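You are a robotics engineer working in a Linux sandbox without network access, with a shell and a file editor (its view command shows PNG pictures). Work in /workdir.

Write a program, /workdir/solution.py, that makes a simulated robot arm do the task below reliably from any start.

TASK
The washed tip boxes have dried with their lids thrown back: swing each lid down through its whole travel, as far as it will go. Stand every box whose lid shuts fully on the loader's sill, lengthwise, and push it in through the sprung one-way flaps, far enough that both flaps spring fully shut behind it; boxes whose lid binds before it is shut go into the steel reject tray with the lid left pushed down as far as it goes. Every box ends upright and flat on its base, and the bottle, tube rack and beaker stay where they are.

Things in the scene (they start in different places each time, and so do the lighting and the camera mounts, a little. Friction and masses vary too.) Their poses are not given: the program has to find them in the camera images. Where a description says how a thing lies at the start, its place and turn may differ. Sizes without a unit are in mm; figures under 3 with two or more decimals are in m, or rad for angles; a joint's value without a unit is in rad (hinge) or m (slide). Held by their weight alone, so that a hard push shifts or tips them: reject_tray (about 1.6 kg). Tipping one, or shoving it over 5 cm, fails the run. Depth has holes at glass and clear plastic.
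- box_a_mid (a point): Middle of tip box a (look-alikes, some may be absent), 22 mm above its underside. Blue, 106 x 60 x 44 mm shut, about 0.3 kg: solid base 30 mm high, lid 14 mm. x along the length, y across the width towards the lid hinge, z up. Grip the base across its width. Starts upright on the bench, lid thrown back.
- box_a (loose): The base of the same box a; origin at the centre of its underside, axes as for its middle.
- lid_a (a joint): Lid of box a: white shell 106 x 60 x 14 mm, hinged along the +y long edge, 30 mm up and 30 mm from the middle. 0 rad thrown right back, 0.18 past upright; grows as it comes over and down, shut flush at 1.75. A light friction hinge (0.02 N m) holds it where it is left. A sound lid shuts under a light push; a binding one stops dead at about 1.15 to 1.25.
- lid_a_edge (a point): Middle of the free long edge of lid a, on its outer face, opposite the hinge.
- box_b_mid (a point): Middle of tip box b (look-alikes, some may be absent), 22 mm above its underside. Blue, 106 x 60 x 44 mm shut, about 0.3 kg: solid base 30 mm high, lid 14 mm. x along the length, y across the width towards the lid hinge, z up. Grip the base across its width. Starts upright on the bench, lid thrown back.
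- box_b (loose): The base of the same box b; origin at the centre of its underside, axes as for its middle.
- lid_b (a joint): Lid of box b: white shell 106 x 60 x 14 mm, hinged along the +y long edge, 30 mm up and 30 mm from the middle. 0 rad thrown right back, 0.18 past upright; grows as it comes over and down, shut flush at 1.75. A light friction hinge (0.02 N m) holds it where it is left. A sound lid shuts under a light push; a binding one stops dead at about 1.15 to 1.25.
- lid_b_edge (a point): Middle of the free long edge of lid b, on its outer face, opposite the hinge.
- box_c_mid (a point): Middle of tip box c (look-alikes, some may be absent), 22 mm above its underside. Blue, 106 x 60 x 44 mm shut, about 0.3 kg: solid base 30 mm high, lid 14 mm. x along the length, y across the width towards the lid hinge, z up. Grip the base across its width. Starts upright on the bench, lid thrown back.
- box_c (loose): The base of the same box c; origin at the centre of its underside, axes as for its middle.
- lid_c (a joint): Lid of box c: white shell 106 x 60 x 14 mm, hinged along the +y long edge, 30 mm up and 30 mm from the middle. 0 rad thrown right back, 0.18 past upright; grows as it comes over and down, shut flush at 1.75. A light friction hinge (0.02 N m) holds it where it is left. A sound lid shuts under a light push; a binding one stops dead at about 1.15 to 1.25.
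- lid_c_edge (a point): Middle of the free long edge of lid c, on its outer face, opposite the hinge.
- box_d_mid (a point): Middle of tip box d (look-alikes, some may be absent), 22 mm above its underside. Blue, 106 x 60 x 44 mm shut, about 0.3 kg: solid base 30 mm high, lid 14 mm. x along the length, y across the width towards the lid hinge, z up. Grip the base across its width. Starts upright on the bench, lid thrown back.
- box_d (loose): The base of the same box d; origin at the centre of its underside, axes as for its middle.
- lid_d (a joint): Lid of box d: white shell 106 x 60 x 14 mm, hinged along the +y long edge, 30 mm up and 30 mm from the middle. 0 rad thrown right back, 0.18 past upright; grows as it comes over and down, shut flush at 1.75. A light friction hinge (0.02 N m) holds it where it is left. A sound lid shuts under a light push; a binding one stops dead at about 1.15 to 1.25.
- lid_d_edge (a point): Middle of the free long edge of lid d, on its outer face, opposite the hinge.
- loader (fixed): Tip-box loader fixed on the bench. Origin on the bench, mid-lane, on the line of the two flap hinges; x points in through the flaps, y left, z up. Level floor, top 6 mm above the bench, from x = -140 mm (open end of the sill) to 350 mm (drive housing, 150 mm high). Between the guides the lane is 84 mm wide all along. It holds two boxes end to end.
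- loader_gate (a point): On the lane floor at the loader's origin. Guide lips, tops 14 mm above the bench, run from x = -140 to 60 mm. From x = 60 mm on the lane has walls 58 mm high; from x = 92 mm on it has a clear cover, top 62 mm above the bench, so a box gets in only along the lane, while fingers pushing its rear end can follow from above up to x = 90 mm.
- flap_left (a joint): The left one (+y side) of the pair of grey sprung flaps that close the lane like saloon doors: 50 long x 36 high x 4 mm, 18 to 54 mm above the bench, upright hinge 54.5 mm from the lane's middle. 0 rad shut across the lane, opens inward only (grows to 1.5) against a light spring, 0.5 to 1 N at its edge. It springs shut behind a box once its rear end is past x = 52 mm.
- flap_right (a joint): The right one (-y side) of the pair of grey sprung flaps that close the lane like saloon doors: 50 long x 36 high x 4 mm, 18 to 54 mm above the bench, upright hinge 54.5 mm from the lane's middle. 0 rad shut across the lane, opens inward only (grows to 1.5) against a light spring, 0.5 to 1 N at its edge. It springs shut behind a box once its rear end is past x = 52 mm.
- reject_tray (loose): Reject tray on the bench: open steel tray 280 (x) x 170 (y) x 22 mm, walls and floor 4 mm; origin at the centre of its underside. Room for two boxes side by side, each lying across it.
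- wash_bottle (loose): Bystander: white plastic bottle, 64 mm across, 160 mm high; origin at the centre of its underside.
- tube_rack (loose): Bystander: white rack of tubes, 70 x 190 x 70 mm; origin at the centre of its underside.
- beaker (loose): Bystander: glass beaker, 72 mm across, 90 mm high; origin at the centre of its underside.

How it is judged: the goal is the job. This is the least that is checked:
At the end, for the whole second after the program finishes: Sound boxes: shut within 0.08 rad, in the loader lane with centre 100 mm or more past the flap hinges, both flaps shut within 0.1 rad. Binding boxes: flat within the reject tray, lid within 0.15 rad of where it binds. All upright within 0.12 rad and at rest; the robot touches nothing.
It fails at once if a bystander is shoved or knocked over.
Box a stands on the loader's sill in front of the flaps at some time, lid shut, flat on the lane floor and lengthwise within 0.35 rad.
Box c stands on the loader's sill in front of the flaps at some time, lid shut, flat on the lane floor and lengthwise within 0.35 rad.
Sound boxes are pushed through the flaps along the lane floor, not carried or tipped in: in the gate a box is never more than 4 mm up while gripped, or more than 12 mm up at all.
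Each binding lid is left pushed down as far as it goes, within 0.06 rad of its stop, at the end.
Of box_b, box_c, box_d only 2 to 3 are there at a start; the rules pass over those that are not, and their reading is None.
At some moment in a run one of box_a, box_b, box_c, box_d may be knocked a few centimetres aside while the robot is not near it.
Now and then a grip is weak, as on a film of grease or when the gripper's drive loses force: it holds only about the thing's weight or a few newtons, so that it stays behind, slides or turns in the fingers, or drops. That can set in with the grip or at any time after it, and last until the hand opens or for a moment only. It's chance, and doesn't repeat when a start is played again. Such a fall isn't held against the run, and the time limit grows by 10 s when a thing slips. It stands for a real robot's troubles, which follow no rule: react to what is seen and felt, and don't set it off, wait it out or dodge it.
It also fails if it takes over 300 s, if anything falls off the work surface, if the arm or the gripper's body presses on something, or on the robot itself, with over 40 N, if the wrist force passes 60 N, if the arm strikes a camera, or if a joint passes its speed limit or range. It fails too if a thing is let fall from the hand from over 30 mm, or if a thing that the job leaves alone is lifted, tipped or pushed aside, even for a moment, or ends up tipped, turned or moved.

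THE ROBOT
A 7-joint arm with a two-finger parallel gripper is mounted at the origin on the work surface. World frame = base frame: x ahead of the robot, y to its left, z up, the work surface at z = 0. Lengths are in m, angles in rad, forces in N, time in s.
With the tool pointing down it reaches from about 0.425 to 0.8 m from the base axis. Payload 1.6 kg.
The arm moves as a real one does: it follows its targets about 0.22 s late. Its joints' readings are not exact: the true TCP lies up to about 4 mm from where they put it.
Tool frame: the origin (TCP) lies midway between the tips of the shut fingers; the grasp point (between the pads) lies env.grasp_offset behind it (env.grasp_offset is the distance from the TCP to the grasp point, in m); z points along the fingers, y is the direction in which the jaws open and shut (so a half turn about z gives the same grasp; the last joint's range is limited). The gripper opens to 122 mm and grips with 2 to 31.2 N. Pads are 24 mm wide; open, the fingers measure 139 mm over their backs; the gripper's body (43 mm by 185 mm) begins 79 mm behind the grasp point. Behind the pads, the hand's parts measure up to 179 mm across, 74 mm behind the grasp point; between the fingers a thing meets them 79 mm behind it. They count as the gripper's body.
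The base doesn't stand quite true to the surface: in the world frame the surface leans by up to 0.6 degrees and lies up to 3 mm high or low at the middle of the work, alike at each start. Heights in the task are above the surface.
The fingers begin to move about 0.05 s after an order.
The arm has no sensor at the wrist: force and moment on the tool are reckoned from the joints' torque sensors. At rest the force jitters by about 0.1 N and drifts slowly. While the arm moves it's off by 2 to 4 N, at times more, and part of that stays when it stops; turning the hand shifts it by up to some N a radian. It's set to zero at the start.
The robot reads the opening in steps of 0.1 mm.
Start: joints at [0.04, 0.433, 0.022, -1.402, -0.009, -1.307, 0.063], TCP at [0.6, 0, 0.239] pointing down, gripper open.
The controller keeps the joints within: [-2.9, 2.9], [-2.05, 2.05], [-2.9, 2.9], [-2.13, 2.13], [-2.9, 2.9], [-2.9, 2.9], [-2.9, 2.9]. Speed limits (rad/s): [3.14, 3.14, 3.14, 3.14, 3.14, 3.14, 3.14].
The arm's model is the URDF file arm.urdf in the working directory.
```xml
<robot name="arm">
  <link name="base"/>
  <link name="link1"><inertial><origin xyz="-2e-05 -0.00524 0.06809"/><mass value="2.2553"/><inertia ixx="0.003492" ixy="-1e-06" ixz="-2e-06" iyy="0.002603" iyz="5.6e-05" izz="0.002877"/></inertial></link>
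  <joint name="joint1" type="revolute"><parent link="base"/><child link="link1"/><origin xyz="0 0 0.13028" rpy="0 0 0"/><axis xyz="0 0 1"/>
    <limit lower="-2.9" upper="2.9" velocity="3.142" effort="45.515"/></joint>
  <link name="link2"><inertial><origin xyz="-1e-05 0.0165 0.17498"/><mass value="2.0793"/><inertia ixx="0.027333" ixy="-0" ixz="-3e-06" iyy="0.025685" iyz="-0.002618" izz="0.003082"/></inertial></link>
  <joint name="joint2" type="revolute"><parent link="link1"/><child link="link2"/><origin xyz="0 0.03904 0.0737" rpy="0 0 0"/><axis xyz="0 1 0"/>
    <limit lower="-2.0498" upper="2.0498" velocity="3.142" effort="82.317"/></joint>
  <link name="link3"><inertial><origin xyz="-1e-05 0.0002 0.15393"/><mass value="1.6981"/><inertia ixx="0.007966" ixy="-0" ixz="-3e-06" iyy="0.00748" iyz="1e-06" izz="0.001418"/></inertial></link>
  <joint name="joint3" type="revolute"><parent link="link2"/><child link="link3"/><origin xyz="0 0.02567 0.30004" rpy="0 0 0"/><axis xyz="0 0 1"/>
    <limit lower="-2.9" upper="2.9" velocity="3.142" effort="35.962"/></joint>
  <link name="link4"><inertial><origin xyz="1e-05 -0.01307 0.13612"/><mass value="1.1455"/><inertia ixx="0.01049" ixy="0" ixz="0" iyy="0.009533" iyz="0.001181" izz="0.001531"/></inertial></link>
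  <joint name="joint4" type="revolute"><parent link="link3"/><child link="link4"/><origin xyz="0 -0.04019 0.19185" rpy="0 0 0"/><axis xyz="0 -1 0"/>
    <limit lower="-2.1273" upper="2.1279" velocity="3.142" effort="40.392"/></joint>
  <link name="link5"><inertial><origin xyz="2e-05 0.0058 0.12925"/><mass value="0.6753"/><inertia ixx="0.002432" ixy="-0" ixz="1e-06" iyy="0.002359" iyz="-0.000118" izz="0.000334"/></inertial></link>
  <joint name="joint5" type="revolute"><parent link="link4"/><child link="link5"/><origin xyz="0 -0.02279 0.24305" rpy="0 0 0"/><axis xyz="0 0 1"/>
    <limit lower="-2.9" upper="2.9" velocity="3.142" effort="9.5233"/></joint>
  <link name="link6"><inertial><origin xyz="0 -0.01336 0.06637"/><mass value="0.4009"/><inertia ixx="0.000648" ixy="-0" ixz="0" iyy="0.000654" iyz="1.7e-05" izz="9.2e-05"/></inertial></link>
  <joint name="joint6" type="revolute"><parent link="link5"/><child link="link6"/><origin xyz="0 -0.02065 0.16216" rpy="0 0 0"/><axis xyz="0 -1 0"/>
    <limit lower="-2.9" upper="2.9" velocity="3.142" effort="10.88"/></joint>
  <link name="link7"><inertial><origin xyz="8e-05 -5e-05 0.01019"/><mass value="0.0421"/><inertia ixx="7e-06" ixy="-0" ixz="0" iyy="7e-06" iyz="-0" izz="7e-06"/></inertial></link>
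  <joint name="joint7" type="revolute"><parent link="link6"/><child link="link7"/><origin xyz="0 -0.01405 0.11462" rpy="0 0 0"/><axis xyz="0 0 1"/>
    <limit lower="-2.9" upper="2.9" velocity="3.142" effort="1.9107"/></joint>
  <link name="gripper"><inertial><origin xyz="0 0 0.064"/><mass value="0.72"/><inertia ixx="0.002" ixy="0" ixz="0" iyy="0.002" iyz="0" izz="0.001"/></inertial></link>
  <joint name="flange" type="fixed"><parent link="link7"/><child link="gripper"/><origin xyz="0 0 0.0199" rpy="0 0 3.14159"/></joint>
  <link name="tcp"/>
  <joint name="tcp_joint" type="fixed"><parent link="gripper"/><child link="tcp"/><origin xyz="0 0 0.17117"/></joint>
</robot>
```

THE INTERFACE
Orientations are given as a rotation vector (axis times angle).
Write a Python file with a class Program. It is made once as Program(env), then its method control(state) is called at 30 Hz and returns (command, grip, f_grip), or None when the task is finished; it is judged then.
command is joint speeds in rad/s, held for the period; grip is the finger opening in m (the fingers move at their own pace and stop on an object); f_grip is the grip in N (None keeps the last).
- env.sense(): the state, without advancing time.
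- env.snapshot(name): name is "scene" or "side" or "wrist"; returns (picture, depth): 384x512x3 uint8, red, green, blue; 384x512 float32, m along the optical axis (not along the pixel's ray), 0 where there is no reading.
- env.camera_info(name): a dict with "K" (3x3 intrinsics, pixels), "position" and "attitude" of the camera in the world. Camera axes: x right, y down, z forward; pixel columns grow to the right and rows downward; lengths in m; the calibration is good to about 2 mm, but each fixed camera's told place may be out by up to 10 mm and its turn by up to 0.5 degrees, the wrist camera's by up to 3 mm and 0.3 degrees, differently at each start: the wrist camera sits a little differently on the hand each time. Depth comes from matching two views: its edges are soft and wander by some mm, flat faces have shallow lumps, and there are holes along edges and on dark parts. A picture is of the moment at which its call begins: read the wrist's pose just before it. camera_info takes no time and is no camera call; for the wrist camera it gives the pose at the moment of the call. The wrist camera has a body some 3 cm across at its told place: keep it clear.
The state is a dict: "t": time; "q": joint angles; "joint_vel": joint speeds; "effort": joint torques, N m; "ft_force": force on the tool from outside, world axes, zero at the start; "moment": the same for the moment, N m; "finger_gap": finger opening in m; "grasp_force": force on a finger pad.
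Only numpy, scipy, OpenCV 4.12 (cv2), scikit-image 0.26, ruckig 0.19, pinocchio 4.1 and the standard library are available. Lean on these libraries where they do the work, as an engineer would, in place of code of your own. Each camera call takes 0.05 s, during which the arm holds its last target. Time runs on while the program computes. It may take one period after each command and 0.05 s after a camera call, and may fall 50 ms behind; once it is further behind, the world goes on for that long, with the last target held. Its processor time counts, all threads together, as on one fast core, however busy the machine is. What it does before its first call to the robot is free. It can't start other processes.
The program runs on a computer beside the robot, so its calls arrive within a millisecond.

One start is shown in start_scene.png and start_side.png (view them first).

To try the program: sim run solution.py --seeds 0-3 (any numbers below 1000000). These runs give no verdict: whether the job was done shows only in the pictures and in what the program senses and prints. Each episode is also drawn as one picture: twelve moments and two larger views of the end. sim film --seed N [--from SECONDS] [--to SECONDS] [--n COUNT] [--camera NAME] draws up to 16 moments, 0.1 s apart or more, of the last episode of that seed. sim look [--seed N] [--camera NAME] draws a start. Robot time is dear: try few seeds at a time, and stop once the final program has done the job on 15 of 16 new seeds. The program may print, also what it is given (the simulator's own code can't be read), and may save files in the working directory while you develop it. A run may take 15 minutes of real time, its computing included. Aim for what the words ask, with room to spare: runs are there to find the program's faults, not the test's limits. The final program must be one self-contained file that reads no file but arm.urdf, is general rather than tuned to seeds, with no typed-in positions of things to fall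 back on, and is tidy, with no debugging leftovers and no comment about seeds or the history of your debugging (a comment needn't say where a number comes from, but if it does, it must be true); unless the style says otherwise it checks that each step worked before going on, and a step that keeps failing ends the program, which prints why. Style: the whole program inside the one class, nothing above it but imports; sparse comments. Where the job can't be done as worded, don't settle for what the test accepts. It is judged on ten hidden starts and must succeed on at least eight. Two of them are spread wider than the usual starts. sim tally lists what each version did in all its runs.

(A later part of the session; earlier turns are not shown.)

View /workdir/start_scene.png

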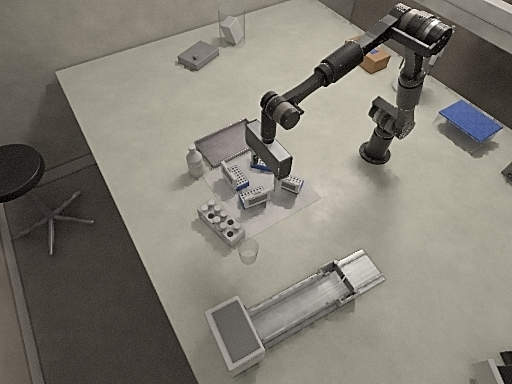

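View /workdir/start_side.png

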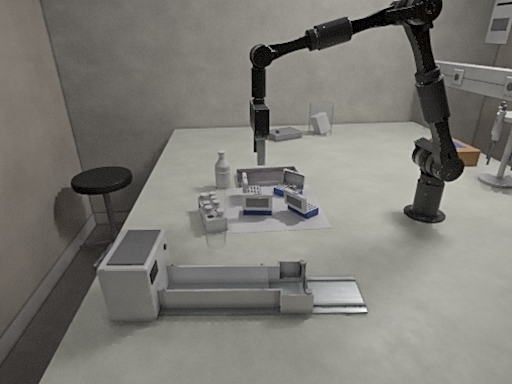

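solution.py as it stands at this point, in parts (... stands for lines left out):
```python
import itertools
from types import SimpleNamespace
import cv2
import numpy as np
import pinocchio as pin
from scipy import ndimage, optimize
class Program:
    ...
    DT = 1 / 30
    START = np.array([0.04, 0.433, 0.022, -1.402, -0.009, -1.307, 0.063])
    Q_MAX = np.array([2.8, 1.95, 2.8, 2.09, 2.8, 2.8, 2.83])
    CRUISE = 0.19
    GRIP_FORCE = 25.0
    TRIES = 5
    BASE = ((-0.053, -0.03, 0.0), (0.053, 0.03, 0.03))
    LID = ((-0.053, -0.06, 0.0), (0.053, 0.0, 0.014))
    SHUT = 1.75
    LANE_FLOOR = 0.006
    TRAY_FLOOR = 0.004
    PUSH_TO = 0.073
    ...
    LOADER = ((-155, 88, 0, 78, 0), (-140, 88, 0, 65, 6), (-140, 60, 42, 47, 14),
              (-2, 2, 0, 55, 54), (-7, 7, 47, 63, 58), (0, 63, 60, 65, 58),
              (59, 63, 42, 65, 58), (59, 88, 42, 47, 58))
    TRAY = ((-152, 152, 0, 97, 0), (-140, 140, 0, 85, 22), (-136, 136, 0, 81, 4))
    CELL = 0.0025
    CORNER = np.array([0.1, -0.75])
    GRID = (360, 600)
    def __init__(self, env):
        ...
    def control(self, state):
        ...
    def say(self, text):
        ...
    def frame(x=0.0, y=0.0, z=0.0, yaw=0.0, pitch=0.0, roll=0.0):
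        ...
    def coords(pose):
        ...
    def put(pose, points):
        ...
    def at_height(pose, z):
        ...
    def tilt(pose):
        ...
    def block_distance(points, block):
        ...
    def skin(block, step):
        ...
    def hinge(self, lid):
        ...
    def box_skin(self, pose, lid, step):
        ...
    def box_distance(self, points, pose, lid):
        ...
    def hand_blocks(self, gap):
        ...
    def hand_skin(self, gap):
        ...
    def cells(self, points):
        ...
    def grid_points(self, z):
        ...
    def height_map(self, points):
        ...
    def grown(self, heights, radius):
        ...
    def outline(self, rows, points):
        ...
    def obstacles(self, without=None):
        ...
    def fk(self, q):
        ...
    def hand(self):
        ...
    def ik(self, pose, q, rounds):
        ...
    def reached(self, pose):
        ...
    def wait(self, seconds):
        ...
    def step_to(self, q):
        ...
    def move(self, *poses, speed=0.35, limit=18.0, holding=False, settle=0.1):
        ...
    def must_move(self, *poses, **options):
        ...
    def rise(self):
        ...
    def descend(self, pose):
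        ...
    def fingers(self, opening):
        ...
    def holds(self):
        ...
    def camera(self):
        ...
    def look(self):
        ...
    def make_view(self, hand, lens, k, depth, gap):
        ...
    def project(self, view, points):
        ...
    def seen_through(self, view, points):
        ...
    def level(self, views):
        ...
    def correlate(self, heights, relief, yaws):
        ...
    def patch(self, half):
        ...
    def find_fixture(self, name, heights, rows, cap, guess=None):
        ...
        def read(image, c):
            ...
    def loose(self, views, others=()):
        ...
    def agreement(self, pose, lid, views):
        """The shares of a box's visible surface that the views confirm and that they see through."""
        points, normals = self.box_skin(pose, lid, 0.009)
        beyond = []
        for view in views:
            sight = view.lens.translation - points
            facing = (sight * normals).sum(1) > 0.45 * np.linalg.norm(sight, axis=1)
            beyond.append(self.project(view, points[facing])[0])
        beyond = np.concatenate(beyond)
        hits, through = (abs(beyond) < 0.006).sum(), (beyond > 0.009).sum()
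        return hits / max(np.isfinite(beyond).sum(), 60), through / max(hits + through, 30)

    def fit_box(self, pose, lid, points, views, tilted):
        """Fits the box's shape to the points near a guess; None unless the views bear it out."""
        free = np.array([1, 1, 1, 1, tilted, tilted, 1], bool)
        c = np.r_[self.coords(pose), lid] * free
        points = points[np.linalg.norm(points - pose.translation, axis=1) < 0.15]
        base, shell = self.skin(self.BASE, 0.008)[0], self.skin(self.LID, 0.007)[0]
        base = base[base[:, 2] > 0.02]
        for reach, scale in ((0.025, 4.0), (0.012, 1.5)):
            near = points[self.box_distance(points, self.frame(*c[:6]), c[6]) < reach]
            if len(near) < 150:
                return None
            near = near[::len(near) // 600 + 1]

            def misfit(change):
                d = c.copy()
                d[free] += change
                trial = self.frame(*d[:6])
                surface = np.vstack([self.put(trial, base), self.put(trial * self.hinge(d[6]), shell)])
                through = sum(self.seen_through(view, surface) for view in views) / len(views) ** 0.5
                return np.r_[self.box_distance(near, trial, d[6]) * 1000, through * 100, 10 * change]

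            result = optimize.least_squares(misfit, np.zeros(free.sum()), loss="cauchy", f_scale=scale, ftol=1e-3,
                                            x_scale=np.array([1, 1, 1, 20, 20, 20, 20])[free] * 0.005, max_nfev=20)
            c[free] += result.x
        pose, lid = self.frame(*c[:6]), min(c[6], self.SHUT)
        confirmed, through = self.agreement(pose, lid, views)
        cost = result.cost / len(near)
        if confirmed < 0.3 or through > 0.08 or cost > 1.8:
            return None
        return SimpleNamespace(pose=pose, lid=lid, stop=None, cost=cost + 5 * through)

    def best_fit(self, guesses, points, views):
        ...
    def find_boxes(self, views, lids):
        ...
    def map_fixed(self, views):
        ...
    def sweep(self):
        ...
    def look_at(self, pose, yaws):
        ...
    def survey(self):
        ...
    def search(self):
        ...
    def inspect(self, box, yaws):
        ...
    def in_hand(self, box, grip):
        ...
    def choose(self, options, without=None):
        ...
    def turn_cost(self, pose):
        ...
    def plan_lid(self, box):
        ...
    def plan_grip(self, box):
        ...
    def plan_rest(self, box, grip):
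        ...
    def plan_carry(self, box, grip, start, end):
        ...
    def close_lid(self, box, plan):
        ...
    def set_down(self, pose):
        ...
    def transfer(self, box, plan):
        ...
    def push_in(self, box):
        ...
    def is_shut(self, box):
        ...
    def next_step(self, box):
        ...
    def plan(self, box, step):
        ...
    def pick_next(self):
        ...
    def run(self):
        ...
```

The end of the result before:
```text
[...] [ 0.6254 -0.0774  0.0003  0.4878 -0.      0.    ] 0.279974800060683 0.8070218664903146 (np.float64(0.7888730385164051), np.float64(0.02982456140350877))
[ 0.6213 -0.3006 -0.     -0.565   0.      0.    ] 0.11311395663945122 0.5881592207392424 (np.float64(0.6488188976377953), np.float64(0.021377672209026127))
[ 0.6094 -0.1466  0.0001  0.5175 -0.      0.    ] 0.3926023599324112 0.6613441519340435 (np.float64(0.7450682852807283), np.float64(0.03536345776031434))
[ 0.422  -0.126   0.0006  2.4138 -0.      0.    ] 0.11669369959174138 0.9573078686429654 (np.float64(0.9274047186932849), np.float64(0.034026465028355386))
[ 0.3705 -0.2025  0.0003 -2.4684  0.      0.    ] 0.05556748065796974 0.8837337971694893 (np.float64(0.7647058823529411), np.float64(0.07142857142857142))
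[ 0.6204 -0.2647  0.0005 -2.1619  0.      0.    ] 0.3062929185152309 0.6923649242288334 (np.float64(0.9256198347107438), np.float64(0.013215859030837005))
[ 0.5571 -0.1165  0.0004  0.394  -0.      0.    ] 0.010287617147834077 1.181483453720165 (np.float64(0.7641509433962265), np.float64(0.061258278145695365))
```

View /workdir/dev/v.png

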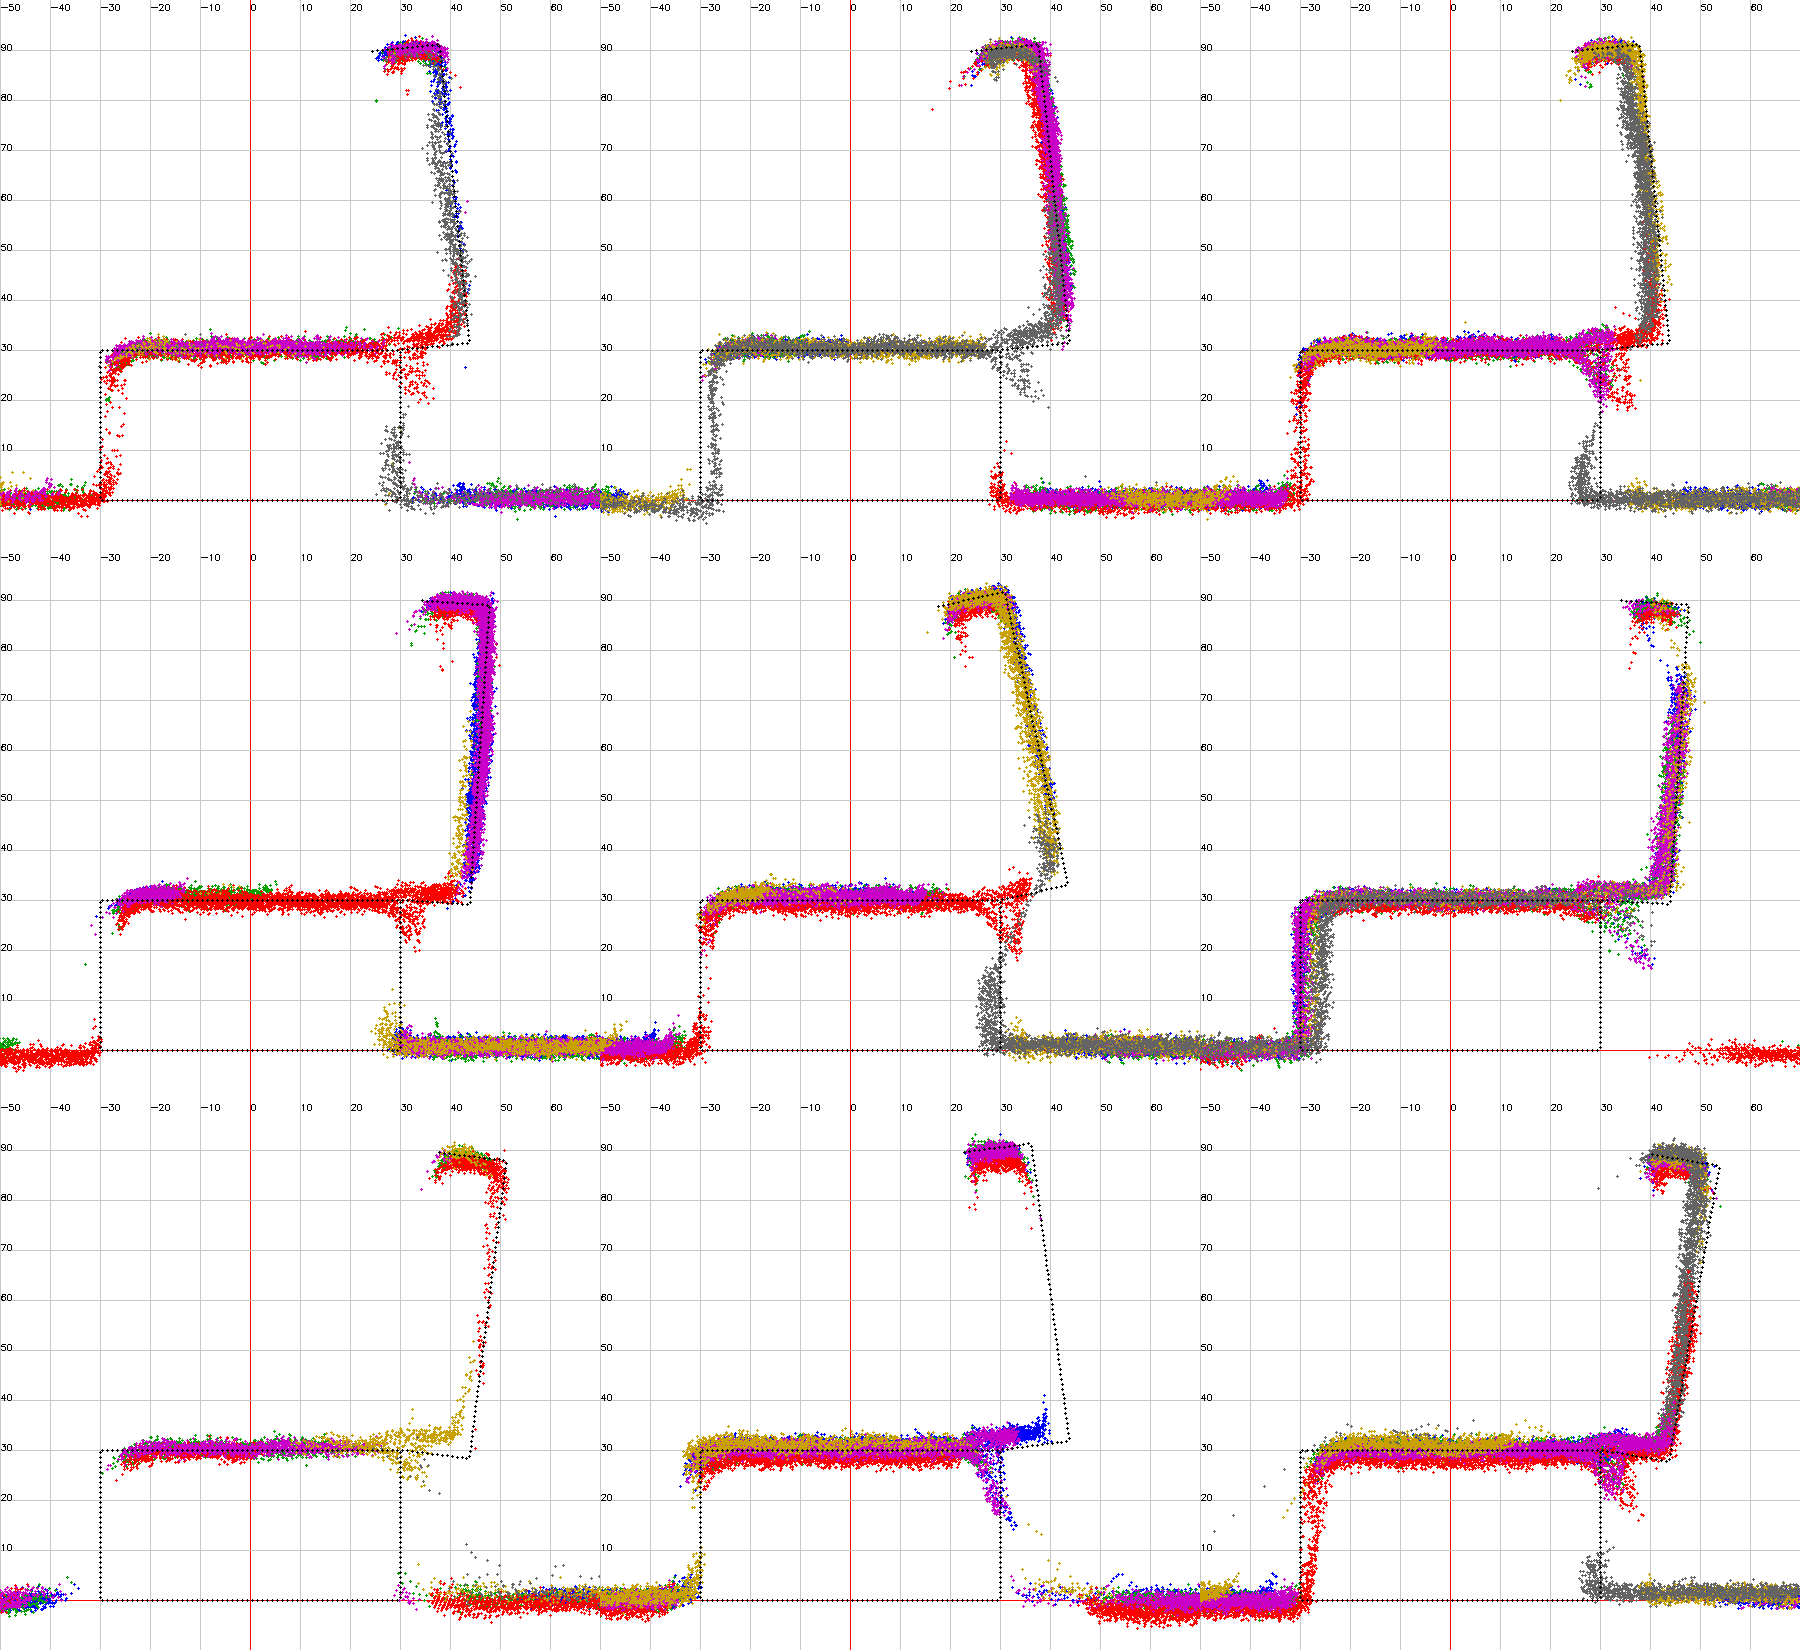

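```bash
cd /workdir; python - <<'E'
s=open('solution.py').read()
def rep(a,b):
    global s
    assert s.count(a)==1,a
    s=s.replace(a,b)
a=s.index('        beyond = []\n'); b=s.index('    def fit_box')
s=s[:a]+'''        known = hits = through = 0
        for view in views:
            sight = view.lens.translation - points
            facing = points[(sight * normals).sum(1) > 0.45 * np.linalg.norm(sight, axis=1)]
            beyond = self.project(view, facing)[0]
            known += np.isfinite(beyond).sum()
            hits += (abs(beyond) < 0.006).sum()
            through += (self.seen_through(view, facing) > 0.012).sum()
        return hits / max(known, 60), through / max(hits + through, 30)

'''+s[b:]
open('solution.py','w').write(s)
E
cat > dev/patch.py <<'E'


import pickle as _pk
_Base = Program
class Program(_Base):
    def __init__(s, env):
        s.log=[]; s.shots=[]; s.tag=int(abs(env.camera_info('scene')['position'][0])*1e6); print('tag',s.tag)
        super().__init__(env)
    def make_view(s,hand,lens,k,depth,gap):
        s.shots.append((s.state['t'],(s.bench*hand).homogeneous,(s.bench*lens).homogeneous,k,depth,gap))
        return super().make_view(hand,lens,k,depth,gap)
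    def fit_box(s,pose,lid,points,views,tilted):
        f=super().fit_box(pose,lid,points,views,tilted)
        if len(views)==1 and VERBOSE: print('      fit',tilted,f and (s.coords(f.pose).round(4).tolist(),round(f.lid,3),round(f.cost,2),np.round(s.agreement(f.pose,f.lid,views),3).tolist()))
        return f
    def control(s,st):
        r=super().control(st)
        s.log.append(np.r_[st['t'],s.coords(s.hand()),s.coords(s.fk(s.q)),st['ft_force'],st['finger_gap'],st['grasp_force'],st['q']])
        if r is None or st['t']>295 and not hasattr(s,'dumped'):
            s.dumped=1
            _pk.dump((np.array(s.log),s.shots,s.bench.homogeneous),open('dev/data/r_%d.pkl'%s.tag,'wb'))
            for b in s.boxes: print('left',s.coords(s.tray.actInv(b.pose)).round(3),round(b.lid,3),b.stop)
        return r
VERBOSE=True
E
cat solution.py dev/patch.py > dev/d.py; time sim run dev/d.py --seeds 0
```

```text
seed 0: ran (155.64 s, 6.56 s of it while the program computed)
  peaks (forces smoothed over 0.04 s; joint_speed as a share of its limit): {'wrist_N': 11.52, 'joint_speed': 0.56}
  printed:
    tag 955809
     11.8 s  found the loader, the tray and 4 boxes
          fit False ([0.4977, 0.0304, 0.0014, -2.6425, 0.0, 0.0], np.float64(0.28), np.float64(0.31), [0.896, 0.0])
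          fit True ([0.4978, 0.03, 0.0015, -2.6481, -0.0013, -0.0112], np.float64(0.305), np.float64(0.29), [0.888, 0.0])
          fit False ([0.4976, 0.0326, 0.001, -2.6242, 0.0, 0.0], 1.75, np.float64(0.24), [0.5, 0.0])
          fit True ([0.4979, 0.0325, 0.001, -2.6169, -0.0039, 0.0019], 1.75, np.float64(0.24), [0.5, 0.0])
     23.9 s  lid at 1.75 rad: shut
          fit False ([0.6269, -0.0798, 0.0018, 0.4896, -0.0, 0.0], np.float64(0.234), np.float64(0.39), [0.972, 0.0])
          fit True ([0.6271, -0.0797, 0.0019, 0.4892, 0.0032, -0.0078], np.float64(0.247), np.float64(0.38), [0.981, 0.0])
          fit False ([0.6264, -0.0796, 0.0013, 0.4828, -0.0, 0.0], np.float64(1.253), np.float64(0.24), [0.566, 0.0])
          fit True ([0.6263, -0.0795, 0.0012, 0.4822, -0.0006, 0.003], np.float64(1.25), np.float64(0.24), [0.56, 0.0])
     33.4 s  lid at 1.25 rad: binds
          fit False ([0.4137, -0.1675, 0.0012, 0.1373, -0.0, 0.0], np.float64(0.243), np.float64(0.35), [0.953, 0.0])
          fit True ([0.4138, -0.1676, 0.0013, 0.1381, -0.0008, -0.0066], np.float64(0.251), np.float64(0.34), [0.962, 0.0])
          fit False ([0.4134, -0.1676, 0.0008, 0.1369, -0.0, 0.0], 1.75, np.float64(0.24), [0.5, 0.0])
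          fit True ([0.4134, -0.1676, 0.0008, 0.1369, 0.0005, 0.0003], 1.75, np.float64(0.24), [0.5, 0.0])
     44.2 s  lid at 1.75 rad: shut
          fit False ([0.6721, -0.1912, 0.0026, 1.6033, -0.0, 0.0], np.float64(0.129), np.float64(0.43), [0.944, 0.01])
          fit True ([0.6721, -0.1893, 0.0026, 1.5956, 0.0031, -0.0171], np.float64(0.167), np.float64(0.35), [0.972, 0.0])
          fit False ([0.6747, -0.1889, 0.0017, 1.5923, -0.0, 0.0], np.float64(1.147), np.float64(0.25), [0.565, 0.0])
          fit True ([0.6747, -0.1891, 0.0017, 1.5968, 0.0041, -0.0024], np.float64(1.15), np.float64(0.25), [0.579, 0.0])
     54.3 s  a box has moved: searching
          fit False ([0.6762, -0.1978, 0.0017, 1.5886, -0.0, 0.0], np.float64(1.161), np.float64(0.23), [0.615, 0.0])
          fit True ([0.6763, -0.1978, 0.0018, 1.5932, 0.0053, -0.0021], np.float64(1.163), np.float64(0.23), [0.609, 0.0])
          fit False ([0.6779, -0.1974, 0.0017, 1.5911, -0.0, 0.0], np.float64(1.162), np.float64(0.25), [0.599, 0.0])
          fit True ([0.678, -0.198, 0.0018, 1.6013, 0.0099, -0.0045], np.float64(1.165), np.float64(0.24), [0.589, 0.0])
     72.5 s  lid at 1.16 rad: binds
          fit False ([0.678, -0.1976, 0.0016, 1.5926, -0.0, 0.0], np.float64(1.157), np.float64(0.24), [0.625, 0.0])
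          fit True ([0.6782, -0.1978, 0.0017, 1.5985, 0.0075, -0.0045], np.float64(1.161), np.float64(0.23), [0.625, 0.0])
          fit True ([0.6785, -0.1966, 0.0439, 1.6033, 0.011, 0.0083], np.float64(1.155), np.float64(0.11), [0.521, 0.0])
          fit True ([0.5399, -0.3538, 0.0447, 1.64, 0.0081, 0.0139], np.float64(1.149), np.float64(0.1), [0.51, 0.0])
     83.8 s  box stood in the tray
          fit False ([0.4554, 0.0394, 0.0006, 0.5224, -0.0, 0.0], np.float64(1.747), np.float64(0.25), [0.5, 0.0])
          fit True ([0.4554, 0.0394, 0.0006, 0.5209, -0.0, 0.0001], np.float64(1.747), np.float64(0.25), [0.5, 0.0])
          fit True ([0.4567, 0.0372, 0.0364, 0.5339, 0.0037, 0.0015], np.float64(1.748), np.float64(0.15), [0.49, 0.0])
          fit True ([0.5026, 0.3277, 0.0373, -0.0896, -0.0021, -0.0051], 1.75, np.float64(0.14), [0.487, 0.0])
     97.3 s  box stood on the sill
          fit False ([0.4999, 0.3346, 0.0079, -0.1198, 0.0, 0.0], 1.75, np.float64(0.25), [0.5, 0.0])
          fit True ([0.5, 0.3348, 0.0078, -0.1162, -0.0031, 0.0039], 1.75, np.float64(0.25), [0.5, 0.0])
    109.4 s  box loaded, flaps shut behind it
          fit False ([0.6261, -0.0797, 0.0013, 0.4888, -0.0, 0.0], np.float64(1.251), np.float64(0.23), [0.574, 0.0])
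          fit True ([0.6259, -0.0794, 0.0009, 0.491, 0.0024, 0.0133], np.float64(1.238), np.float64(0.23), [0.574, 0.0])
          fit True ([0.6272, -0.0796, 0.0886, 0.4936, 0.0069, 0.0056], np.float64(1.253), np.float64(0.12), [0.473, 0.0])
          fit True ([0.4099, -0.3659, 0.0914, -1.5075, 0.0011, 0.0196], np.float64(1.237), np.float64(0.11), [0.473, 0.0])
    123.6 s  box stood in the tray
          fit False ([0.4138, -0.1674, 0.0009, -2.992, 0.0, 0.0], 1.75, np.float64(0.26), [0.5, 0.0])
          fit True ([0.4138, -0.1675, 0.0008, -2.9924, -0.0004, 0.0014], 1.75, np.float64(0.26), [0.5, 0.0])
          fit True ([0.4143, -0.1686, 0.0727, -2.9911, -0.0015, 0.0035], 1.75, np.float64(0.15), [0.484, 0.0])
          fit True ([0.5023, 0.3287, 0.0736, 3.0472, 0.0006, 0.0005], np.float64(1.75), np.float64(0.15), [0.49, 0.0])
    138.2 s  box stood on the sill
          fit False ([0.4994, 0.3328, 0.0076, 3.0364, -0.0, 0.0], np.float64(1.748), np.float64(0.24), [0.5, 0.0])
          fit True ([0.4995, 0.3328, 0.0076, 3.0372, 0.0054, -0.0002], np.float64(1.747), np.float64(0.24), [0.5, 0.0])
    150.2 s  box loaded, flaps shut behind it
          fit False ([0.4067, -0.3689, 0.005, -1.5014, 0.0, 0.0], np.float64(1.246), np.float64(0.2), [0.5, 0.0])
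          fit True ([0.4067, -0.3689, 0.005, -1.501, 0.0003, -0.0001], np.float64(1.246), np.float64(0.2), [0.5, 0.0])
          fit False ([0.5333, -0.3545, 0.0058, 1.6325, -0.0, 0.0], np.float64(1.169), np.float64(0.25), [0.594, 0.0])
          fit True ([0.5332, -0.3543, 0.0058, 1.631, -0.002, 0.0003], np.float64(1.169), np.float64(0.25), [0.589, 0.0])
    154.3 s  finished
    left [ 0.067  0.005  0.005  1.577 -0.     0.   ] 1.246 1.2526505264175098
    left [-0.06  -0.002  0.006 -1.572  0.     0.   ] 1.169 1.161699953045572
seed 0 drawn, picture: /workdir/pics/film_6_0.png
1 run

real	4m7.602s
user	0m0.050s
sys	0m0.017s
```

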